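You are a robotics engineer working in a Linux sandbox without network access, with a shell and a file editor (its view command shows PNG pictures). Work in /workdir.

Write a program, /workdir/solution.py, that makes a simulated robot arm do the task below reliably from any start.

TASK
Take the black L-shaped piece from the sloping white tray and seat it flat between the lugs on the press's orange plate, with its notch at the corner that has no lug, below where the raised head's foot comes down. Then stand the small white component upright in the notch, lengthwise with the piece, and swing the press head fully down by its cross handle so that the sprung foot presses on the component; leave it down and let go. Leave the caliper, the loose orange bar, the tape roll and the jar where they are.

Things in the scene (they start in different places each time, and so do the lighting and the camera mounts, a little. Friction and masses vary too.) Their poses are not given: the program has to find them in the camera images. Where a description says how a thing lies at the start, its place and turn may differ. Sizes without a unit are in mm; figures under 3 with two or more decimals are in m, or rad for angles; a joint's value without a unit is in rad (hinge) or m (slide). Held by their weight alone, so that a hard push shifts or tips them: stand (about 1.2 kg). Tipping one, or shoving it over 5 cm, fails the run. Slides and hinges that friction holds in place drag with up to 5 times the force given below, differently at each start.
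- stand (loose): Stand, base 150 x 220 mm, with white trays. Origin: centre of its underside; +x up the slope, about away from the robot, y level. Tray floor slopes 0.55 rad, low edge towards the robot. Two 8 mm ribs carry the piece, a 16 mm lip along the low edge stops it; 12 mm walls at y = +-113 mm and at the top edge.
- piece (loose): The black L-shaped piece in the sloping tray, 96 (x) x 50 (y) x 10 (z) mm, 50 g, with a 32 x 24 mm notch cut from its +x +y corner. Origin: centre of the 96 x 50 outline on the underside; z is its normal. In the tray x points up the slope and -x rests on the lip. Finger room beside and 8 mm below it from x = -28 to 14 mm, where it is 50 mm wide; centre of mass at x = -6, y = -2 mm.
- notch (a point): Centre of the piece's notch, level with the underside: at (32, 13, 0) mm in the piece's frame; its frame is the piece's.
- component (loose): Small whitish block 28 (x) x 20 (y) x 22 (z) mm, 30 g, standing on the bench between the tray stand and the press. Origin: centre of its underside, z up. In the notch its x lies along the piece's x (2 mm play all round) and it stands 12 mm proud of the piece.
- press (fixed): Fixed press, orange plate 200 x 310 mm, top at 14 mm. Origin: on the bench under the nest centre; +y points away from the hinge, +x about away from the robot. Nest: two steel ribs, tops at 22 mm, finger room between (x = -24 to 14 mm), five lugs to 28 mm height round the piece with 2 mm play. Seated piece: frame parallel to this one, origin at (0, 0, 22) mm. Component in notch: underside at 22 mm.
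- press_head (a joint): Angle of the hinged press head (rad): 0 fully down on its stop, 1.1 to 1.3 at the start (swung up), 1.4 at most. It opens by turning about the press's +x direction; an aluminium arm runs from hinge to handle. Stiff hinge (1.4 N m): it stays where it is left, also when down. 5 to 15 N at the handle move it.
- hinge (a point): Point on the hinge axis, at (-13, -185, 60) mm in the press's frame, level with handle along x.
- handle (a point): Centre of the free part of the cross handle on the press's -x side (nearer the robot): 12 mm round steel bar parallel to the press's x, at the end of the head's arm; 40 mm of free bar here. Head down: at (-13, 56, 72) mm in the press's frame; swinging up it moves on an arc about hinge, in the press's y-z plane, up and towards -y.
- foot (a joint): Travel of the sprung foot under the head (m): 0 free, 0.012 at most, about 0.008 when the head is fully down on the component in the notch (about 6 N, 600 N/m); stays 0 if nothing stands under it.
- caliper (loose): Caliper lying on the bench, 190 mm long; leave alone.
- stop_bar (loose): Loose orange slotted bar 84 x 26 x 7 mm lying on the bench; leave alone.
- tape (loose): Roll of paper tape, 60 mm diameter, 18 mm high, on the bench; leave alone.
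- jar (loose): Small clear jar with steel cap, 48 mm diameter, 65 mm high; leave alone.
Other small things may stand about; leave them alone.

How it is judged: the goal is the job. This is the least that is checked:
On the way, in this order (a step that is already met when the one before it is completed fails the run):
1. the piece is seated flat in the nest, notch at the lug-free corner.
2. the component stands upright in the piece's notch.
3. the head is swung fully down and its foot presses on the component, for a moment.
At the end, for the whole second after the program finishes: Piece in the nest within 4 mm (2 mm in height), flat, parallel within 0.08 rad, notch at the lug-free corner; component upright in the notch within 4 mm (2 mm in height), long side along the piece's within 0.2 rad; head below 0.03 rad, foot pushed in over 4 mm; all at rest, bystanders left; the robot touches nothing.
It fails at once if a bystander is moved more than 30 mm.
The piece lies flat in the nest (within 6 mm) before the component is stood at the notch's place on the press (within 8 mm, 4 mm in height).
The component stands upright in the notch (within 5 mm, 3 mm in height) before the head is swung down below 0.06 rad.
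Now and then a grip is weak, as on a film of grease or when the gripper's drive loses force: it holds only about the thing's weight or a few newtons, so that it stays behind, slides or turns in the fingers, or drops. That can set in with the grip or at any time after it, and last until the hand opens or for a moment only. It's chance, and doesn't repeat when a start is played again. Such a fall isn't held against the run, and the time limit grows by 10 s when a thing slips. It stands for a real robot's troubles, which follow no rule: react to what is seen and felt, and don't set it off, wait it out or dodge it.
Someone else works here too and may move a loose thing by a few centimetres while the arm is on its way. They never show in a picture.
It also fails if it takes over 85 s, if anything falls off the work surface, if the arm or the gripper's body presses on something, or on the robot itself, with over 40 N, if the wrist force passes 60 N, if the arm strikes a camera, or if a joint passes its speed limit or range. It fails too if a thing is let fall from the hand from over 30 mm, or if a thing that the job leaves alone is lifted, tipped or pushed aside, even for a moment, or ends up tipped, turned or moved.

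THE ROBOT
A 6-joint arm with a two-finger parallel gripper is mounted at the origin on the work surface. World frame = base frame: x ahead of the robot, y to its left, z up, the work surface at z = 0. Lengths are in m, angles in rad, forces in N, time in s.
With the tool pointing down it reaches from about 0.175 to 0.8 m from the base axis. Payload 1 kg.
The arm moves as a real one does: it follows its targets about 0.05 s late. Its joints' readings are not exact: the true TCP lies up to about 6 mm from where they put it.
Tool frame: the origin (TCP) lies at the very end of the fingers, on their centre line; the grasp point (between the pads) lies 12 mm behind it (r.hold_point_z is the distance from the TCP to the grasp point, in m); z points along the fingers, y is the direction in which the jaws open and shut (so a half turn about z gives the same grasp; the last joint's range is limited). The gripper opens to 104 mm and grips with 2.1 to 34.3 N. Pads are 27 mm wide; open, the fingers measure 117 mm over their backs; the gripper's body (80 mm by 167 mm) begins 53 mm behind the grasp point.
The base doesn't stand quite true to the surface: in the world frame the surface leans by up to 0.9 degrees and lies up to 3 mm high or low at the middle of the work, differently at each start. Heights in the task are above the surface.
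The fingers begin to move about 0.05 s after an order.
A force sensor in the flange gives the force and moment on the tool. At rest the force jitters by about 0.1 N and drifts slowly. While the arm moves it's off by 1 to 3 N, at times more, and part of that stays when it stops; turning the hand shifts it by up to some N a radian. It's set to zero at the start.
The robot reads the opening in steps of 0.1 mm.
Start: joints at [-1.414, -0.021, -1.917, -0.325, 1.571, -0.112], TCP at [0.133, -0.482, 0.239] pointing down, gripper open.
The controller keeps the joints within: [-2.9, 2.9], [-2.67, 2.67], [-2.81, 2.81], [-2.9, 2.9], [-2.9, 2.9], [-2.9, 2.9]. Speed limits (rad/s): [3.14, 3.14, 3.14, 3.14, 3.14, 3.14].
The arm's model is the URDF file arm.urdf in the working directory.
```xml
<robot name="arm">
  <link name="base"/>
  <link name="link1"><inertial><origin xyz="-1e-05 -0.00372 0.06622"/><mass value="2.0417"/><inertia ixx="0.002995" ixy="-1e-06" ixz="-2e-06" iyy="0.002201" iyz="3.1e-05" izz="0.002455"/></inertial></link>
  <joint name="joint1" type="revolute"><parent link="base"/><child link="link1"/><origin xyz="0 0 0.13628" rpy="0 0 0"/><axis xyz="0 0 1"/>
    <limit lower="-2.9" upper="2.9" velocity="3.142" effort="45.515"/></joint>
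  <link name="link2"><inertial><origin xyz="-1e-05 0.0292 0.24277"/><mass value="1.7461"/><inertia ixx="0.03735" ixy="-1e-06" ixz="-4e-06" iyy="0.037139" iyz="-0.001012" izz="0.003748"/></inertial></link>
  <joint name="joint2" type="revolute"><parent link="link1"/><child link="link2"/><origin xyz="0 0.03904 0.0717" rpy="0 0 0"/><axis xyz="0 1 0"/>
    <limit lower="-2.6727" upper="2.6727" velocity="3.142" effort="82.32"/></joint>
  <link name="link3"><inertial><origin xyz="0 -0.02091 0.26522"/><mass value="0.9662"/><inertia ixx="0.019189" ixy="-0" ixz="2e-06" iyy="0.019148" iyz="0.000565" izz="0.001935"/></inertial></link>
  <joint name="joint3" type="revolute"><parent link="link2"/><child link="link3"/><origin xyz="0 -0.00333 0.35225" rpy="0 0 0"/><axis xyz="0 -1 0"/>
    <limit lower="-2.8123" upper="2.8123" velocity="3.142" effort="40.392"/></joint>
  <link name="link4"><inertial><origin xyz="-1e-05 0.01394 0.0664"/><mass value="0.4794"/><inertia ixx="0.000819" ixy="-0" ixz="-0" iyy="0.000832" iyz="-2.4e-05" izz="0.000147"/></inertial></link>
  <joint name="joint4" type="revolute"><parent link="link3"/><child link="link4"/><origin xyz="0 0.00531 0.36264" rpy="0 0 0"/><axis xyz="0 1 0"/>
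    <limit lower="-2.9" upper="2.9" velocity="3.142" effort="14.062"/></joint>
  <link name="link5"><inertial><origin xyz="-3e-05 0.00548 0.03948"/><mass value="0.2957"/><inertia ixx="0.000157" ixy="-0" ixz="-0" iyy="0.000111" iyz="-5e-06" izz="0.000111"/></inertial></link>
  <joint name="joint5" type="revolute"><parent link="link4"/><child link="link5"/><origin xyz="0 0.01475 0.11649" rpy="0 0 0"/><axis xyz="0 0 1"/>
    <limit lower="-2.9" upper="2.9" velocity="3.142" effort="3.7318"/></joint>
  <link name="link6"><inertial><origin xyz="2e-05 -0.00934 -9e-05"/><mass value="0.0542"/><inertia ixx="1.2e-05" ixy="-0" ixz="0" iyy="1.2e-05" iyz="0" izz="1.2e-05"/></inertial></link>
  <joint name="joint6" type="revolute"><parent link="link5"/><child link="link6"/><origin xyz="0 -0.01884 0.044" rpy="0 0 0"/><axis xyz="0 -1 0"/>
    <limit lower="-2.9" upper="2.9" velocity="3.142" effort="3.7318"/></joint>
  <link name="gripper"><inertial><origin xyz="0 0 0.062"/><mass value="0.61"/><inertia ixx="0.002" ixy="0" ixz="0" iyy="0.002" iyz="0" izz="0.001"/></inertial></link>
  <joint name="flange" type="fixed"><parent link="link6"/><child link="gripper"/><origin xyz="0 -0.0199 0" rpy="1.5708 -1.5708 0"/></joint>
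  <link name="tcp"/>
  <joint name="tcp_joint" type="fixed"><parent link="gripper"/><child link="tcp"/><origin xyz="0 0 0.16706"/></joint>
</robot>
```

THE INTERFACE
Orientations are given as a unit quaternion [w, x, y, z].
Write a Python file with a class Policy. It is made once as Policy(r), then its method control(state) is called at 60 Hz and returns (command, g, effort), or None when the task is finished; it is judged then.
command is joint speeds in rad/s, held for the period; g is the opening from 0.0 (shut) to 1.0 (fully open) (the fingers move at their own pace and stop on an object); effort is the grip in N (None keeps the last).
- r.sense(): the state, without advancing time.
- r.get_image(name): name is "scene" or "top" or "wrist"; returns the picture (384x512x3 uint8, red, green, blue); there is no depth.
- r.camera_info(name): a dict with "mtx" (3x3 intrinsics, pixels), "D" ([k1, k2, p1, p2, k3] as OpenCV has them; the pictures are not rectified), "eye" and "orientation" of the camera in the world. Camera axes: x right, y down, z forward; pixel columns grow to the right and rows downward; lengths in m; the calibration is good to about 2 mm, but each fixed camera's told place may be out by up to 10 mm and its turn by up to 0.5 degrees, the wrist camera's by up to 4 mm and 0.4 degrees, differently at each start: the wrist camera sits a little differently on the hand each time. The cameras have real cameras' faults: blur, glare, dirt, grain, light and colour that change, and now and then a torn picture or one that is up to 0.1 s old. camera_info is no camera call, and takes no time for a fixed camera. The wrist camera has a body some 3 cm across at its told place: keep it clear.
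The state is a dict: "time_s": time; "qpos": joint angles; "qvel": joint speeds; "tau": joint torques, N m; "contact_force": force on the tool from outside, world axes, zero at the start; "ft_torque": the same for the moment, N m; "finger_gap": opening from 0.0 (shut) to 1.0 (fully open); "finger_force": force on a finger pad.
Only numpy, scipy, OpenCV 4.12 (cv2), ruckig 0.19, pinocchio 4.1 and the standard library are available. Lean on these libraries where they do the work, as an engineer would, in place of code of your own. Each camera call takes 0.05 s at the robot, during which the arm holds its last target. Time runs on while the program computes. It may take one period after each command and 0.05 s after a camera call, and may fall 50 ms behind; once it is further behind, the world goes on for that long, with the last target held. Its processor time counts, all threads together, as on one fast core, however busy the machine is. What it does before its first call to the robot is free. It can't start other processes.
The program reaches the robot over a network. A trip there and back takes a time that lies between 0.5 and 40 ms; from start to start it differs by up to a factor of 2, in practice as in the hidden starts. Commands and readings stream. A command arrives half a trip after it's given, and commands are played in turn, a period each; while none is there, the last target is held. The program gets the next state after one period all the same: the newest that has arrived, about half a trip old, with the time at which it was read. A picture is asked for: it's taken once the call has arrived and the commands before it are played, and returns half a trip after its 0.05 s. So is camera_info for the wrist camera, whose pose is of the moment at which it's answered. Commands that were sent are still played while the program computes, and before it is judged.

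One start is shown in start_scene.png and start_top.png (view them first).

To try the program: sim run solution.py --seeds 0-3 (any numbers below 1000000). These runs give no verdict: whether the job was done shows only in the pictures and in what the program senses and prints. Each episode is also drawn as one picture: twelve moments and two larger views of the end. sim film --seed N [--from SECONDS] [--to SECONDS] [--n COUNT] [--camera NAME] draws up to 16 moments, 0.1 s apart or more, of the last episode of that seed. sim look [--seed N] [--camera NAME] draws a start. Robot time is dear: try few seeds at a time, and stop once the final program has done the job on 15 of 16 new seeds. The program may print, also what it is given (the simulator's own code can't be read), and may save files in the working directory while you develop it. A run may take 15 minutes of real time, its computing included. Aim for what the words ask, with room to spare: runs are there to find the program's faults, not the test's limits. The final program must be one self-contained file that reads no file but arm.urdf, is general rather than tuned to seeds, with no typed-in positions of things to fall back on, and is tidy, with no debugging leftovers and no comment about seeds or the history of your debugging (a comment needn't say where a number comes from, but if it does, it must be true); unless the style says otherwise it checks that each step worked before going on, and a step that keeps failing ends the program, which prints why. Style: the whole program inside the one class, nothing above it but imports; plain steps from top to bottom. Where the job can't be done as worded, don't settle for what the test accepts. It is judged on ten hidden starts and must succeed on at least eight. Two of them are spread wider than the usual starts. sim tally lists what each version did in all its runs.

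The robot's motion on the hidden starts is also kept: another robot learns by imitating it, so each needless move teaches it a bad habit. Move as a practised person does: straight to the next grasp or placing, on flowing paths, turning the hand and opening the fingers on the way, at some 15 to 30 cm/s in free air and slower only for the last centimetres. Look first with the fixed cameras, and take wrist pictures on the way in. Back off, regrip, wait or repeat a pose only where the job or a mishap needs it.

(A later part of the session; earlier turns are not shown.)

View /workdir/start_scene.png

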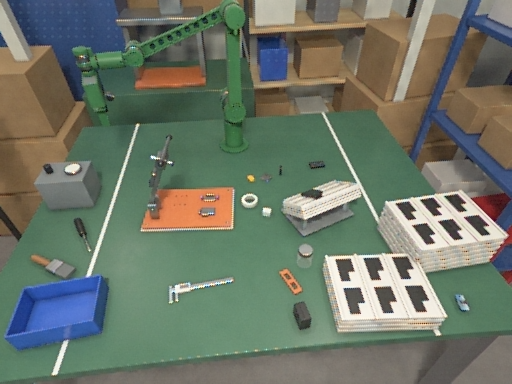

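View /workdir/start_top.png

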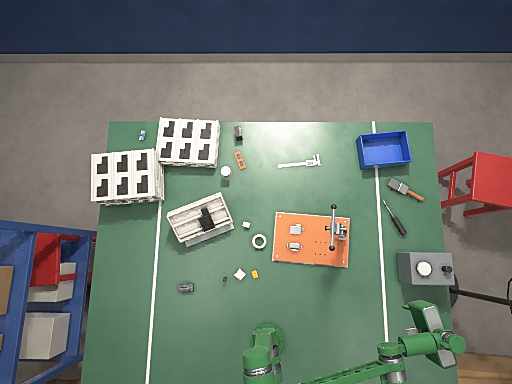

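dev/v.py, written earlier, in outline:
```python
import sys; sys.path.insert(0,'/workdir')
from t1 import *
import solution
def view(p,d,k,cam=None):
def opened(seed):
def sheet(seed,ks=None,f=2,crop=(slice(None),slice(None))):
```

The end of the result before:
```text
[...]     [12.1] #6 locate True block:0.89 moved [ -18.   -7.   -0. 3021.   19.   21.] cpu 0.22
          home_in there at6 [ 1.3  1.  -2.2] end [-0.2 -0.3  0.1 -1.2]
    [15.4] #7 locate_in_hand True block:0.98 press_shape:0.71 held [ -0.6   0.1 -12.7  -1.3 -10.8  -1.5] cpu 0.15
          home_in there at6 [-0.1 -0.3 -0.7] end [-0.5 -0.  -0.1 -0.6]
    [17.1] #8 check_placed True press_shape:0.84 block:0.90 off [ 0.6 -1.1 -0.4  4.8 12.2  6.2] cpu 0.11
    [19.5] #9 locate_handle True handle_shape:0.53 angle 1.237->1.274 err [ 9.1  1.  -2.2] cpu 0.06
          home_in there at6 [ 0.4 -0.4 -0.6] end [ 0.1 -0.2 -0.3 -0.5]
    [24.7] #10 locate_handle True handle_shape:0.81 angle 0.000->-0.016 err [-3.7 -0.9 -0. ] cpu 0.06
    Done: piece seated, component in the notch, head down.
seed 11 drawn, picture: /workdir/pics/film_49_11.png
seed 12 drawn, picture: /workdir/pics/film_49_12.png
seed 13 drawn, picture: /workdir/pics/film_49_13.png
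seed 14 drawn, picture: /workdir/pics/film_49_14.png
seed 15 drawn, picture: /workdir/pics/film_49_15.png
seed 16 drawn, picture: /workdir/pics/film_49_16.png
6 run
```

```bash
cd /workdir/dev; python -c "
from v import *
p,d=opened(11)
A=[d['pics'][k][1] for k in (1,2,3,4)]
save('a',grid(A+sheet(11,[8,10,12,13],1)+sheet(12,[9,10],1)+sheet(15,[10,11],1)+sheet(16,[9,10],1)+sheet(10,[6,7],1),4)); trace(15,'b',4,10)
print([ (f['k'],f['q'],p.coords(f['pose'])[:4]) for f in d['fits'] if f['k']<5])"
```

View /workdir/dev/a.png

View /workdir/dev/b.png

```text
[(0, np.float64(1.0), array([0.0009, 0.0017, 0.0029, 0.002 ])), (1, np.float64(0.3291139240506329), array([ 0.4133, -0.2283, -0.    ,  0.1074])), (2, np.float64(0.8), array([ 0.4246, -0.2451,  0.0001,  0.1126])), (3, np.float64(0.759493670886076), array([ 0.4167, -0.2372,  0.0001,  0.1004])), (4, np.float64(0.8235294117647058), array([ 0.4243, -0.2449,  0.0001,  0.1135])), (3, np.float64(0.8513513513513513), array([0.3487, 0.2759, 0.0006, 0.1147])), (3, np.float64(0.10191082802547771), array([ 0.5168, -0.248 , -0.0001,  0.1195])), (3, np.float64(0.03896103896103896), array([ 0.5154, -0.1517, -0.    ,  0.0176])), (3, np.float64(0.16770186335403728), array([ 0.6118,  0.5532, -0.    ,  0.153 ]))]
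```

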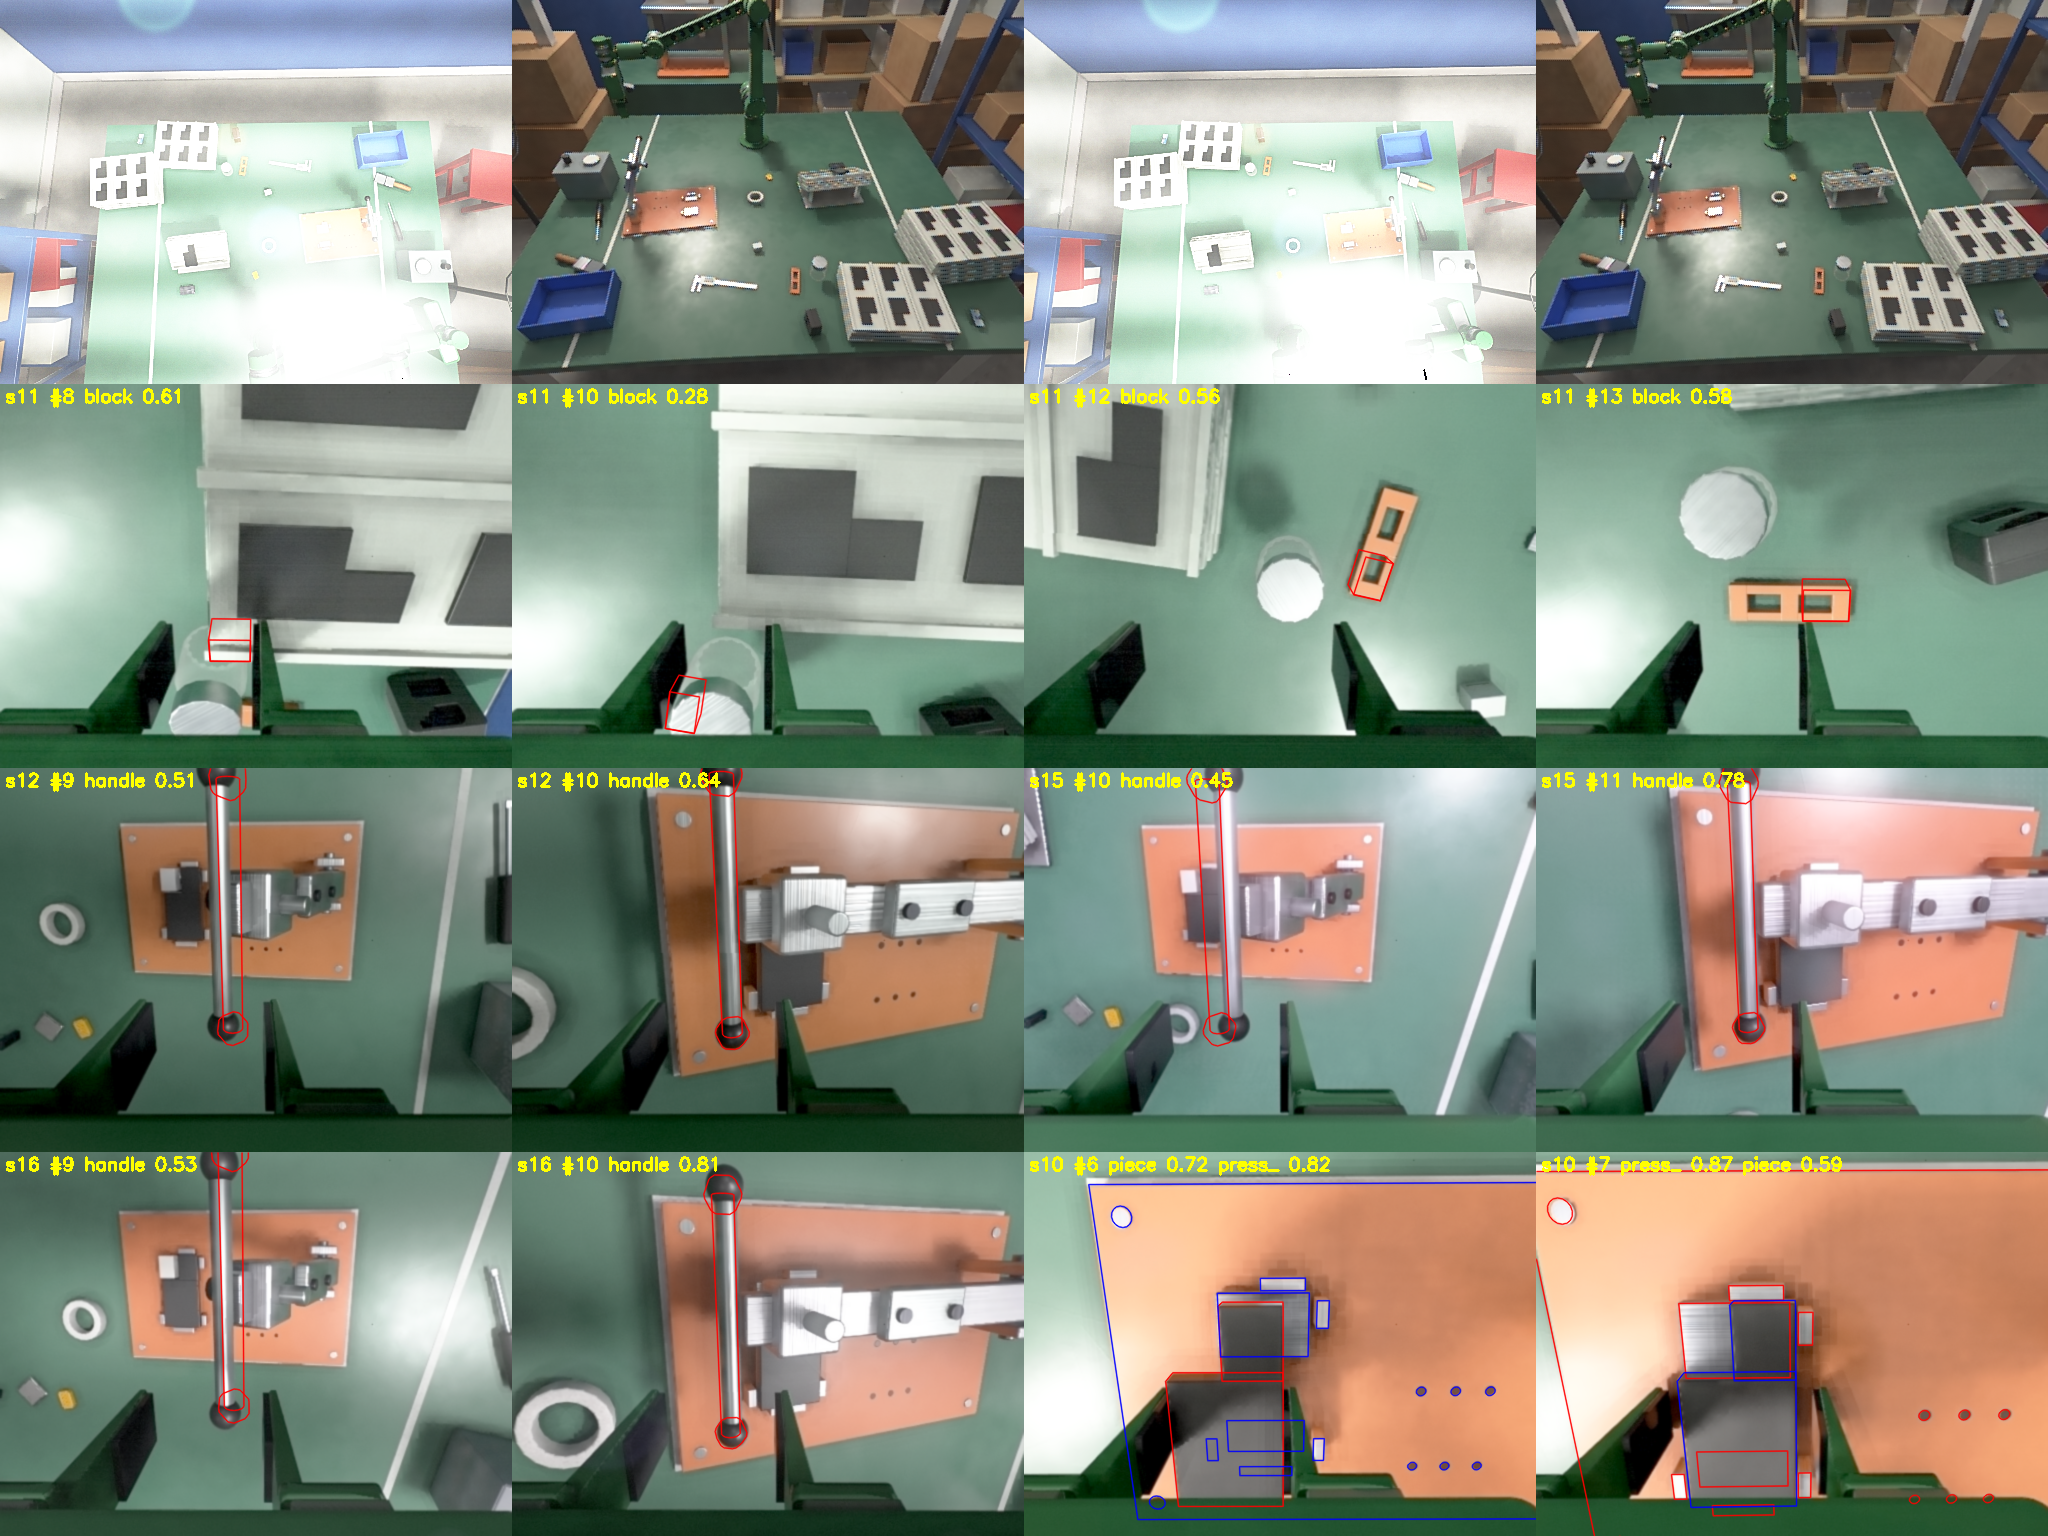

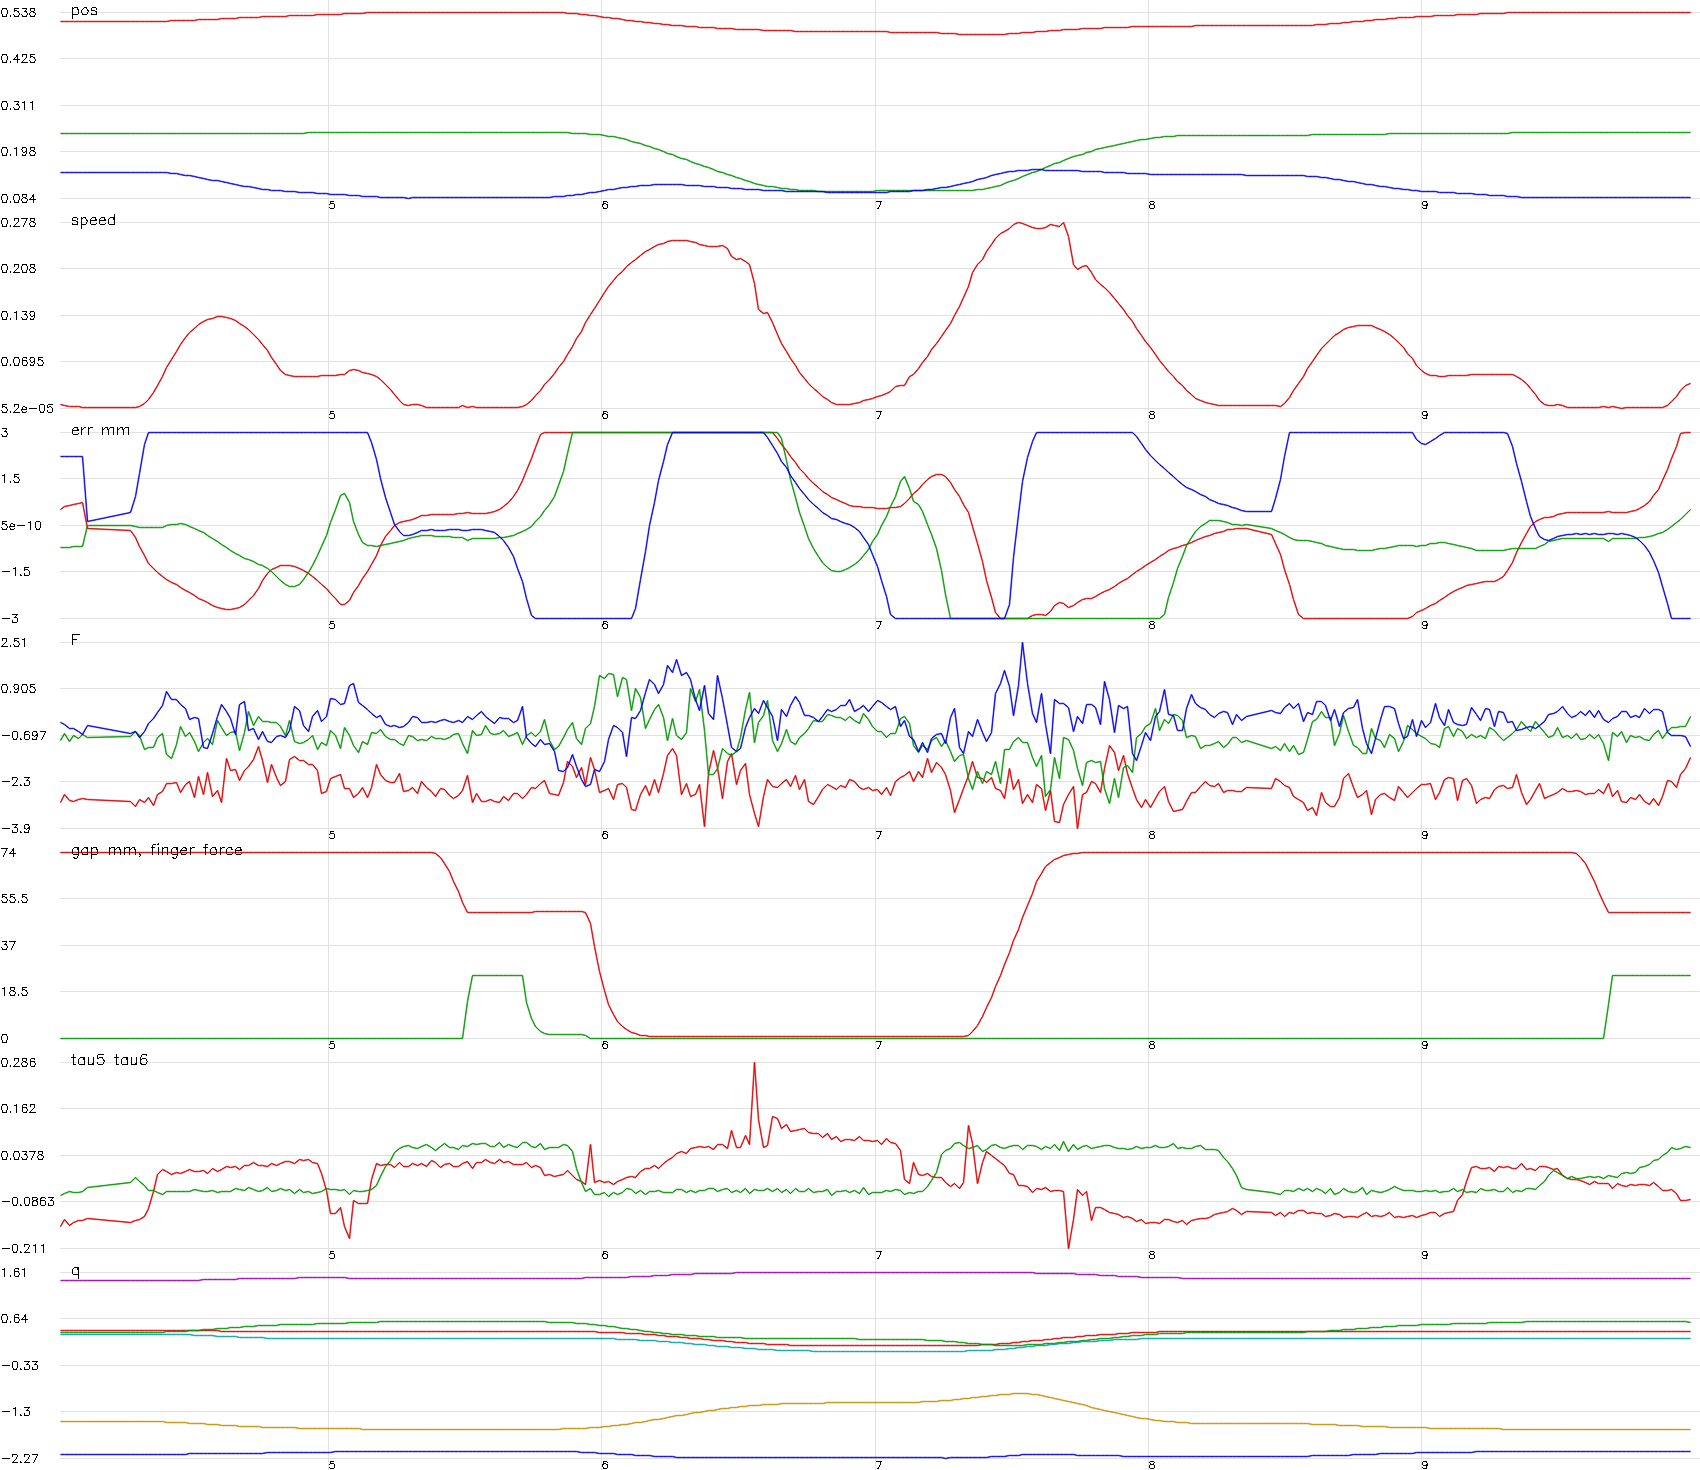

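```bash
cd /workdir/dev; cat > b1.py <<'E'
from v import *
S=[0,1,2,3,4,5,6,7,8,9,10,11,12,13,14,15,16]
A=[]
for s in S:
    p,d=opened(s); o=[]
    for f in d['fits']:
        if f.get('name')=='press_shape' and f.get('q')>.5: o.append(p.coords(f['pose'])[[2,4,5]]*1000)
    A.append([o[0],o[1],o[-1]]); print(s,np.array(A[-1]).round(1).tolist())
print(np.mean(A,0),np.std(A,0))
n=150; i=np.arange(n)+.5; z=1-2*i/n; ph=i*2.39996; ball=np.c_[np.sqrt(1-z*z)*np.cos(ph),np.sqrt(1-z*z)*np.sin(ph),z]*.0101
CH=np.float32(np.eye(3)-1/3)*1.5
ims=[]
for s in S:
    p,d=opened(s); bar=p.handle_shape[0][1][0]; b2=bar.copy(); b2[:,0]=np.where(bar[:,0]<0,-.026,.09)
    sides=[np.array([(-.026,.006*k,0),(.09,.006*k,0)][::-k]) for k in(1,-1)]
    p.handle_shape=[(p.DARK,[ball+[-.038,0,0],ball+[.102,0,0]]),(CH,[b2])]
    F=[f for f in d['fits'] if f.get('name')=='handle_shape']; o=[]
    for k in sorted({f['k'] for f in F}):
        f=max([f for f in F if f['k']==k],key=lambda f:f['q']); p.angle=max(0,p.head_angle(p.press,f['pose'])-.03); v=view(p,d,k); Q=[]
        bf=solution.Policy.best_fit
        p.best_fit=lambda *a:(Q.append(bf(p,*a)),Q[-1])[1]
        p.locate_handle(v); o+=[round(f['q'],2),'->',round(Q[0][1],2),round(p.angle,3),(p.handle_error*1000).round(1),' | ']
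        if s in (12,15,16,8,10): ims.append(draw(p,v,[(p.handle_shape,Q[0][0])],2)[:650,300:600])
    print(s,*o)
save('a',grid(ims,8))
E
python b1.py; cat > b2.py <<'E'
from v import *
p,d=opened(11); p.r.d={'top':[d['pics'][3][1]],'scene':[d['pics'][4][1]]}; p.state=dict(finger_gap=1); p.survey()
print(p.coords(p.block.pose),[p.coords(x)[:2] for x in p.block.other_places],p.coords(p.jar)[:2])
E
python b2.py
```

View /workdir/dev/a.png

```text
0 [[3.2, -1.4, 19.8], [2.2, -8.9, 14.6], [2.5, -0.1, 16.8]]
1 [[-0.7, 4.0, -9.1], [-0.6, -0.3, -9.3], [-0.2, 7.5, -2.3]]
2 [[-3.7, -8.8, 2.1], [-3.5, -15.6, 1.2], [-4.2, -9.6, -5.4]]
3 [[-3.5, -15.2, 11.7], [-4.8, -23.3, -3.8], [-4.9, -24.7, -5.5]]
4 [[2.2, -0.4, -13.6], [2.6, 3.0, -11.6], [3.3, 3.4, -2.4]]
5 [[-5.3, -8.1, 4.4], [-4.7, -13.1, 5.8], [-5.6, -12.0, 6.9]]
6 [[3.3, 6.1, 9.0], [2.0, -0.2, -5.7], [2.8, 0.5, 4.1]]
7 [[-2.3, -8.6, 6.4], [-2.3, -11.1, 3.2], [-1.0, -7.3, 9.5]]
8 [[1.7, 3.9, 6.0], [1.0, -1.4, -9.5], [0.1, -13.5, -14.3]]
9 [[1.1, -2.4, -16.3], [2.5, 5.5, -5.2], [1.5, 5.5, -5.2]]
10 [[-0.1, -0.5, 0.3], [0.8, -3.2, 10.3], [0.8, -3.2, 10.3]]
11 [[-0.7, -5.8, -4.3], [-2.4, -13.9, -18.7], [-2.4, -13.9, -18.7]]
12 [[0.7, -14.9, -13.7], [1.1, -19.5, -12.8], [2.4, -14.4, -3.0]]
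13 [[-1.2, -9.3, -3.5], [-0.3, 1.2, 3.6], [-1.6, -13.5, -10.7]]
14 [[0.2, -13.6, -9.2], [0.0, -16.1, -14.0], [0.8, -12.4, -6.3]]
15 [[-3.0, -2.2, 18.9], [-3.2, -1.5, 15.3], [-3.1, -5.2, 12.2]]
16 [[4.0, -4.8, -14.6], [4.1, -3.8, -13.2], [3.8, -1.4, -15.7]]
[[-0.2401 -4.822  -0.3237]
 [-0.3207 -7.1912 -2.9296]
 [-0.2972 -6.7237 -1.7567]] [[ 2.6064  6.3478 11.1523]
 [ 2.6443  8.3432 10.0933]
 [ 2.8688  8.3566  9.9993]]
0 0.77 -> 0.66 1.269 [ 3.3 -0.3  0.3]  |  0.98 -> 0.87 -0.003 [0.1 0.4 0. ]  | 
1 0.88 -> 0.48 1.133 [ 2.6 -0.3 -0.7]  |  0.93 -> 0.85 0.002 [-0.7  0.1  0. ]  | 
2 0.79 -> 0.64 1.317 [ 4.1 -0.2 -2. ]  |  0.87 -> 0.79 0.009 [-0.2 -0.9 -0. ]  | 
3 0.93 -> 0.7 1.17 [ 5.   0.3 -1.3]  |  0.94 -> 0.86 0.007 [ 1.  -0.1  0. ]  | 
4 0.93 -> 0.7 1.298 [ 3.4 -0.3 -0.7]  |  0.93 -> 0.83 -0.004 [-0.3 -0.1 -0. ]  | 
5 0.81 -> 0.66 1.192 [ 5.5  0.5 -0.5]  |  0.92 -> 0.88 0.009 [ 0.8 -0.3 -0. ]  | 
6 0.92 -> 0.49 1.115 [ 4.6  0.2 -0.7]  |  0.82 -> 0.8 0.003 [0.7 0.4 0. ]  | 
7 0.94 -> 0.63 1.308 [ 1.9 -0.4 -2. ]  |  0.95 -> 0.84 0.001 [ 0.2 -0.2 -0. ]  | 
8 0.84 -> 0.62 1.169 [ 6.7 -0.9 -2. ]  |  0.75 -> 0.81 0.005 [ 0.1 -0.4 -0. ]  | 
9 0.87 -> 0.62 1.172 [ 2.9  0.1 -0.6]  |  0.9 -> 0.8 0.006 [ 0.2 -0.  -0. ]  | 
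10
11
12 0.51 -> 0.61 1.195 [ 3.5 -0.2 -0.5]  |  0.64 -> 0.76 -0.002 [-0.1 -0.3 -0. ]  | 
13 0.83 -> 0.69 1.223 [ 7.5 -0.8 -1.8]  |  0.8 -> 0.85 0.01 [ 0.6 -0.4 -0. ]  | 
14 0.79 -> 0.52 1.152 [ 3.5 -0.3 -0.8]  |  0.89 -> 0.84 -0.002 [-0.2 -0.6 -0. ]  | 
15 0.45 -> 0.63 1.181 [ 2.5 -0.  -1. ]  |  0.78 -> 0.83 -0.002 [-0.4 -0.  -0. ]  | 
16 0.53 -> 0.67 1.248 [ 3.2 -0.1 -2.2]  |  0.81 -> 0.81 0.004 [-0.1 -0.2 -0. ]  | 
[ 0.7267  0.2393  0.      1.5708 -0.      0.    ] [array([ 0.6047, -0.0027]), array([ 0.7207, -0.1707])] [0.7127 0.1773]
```

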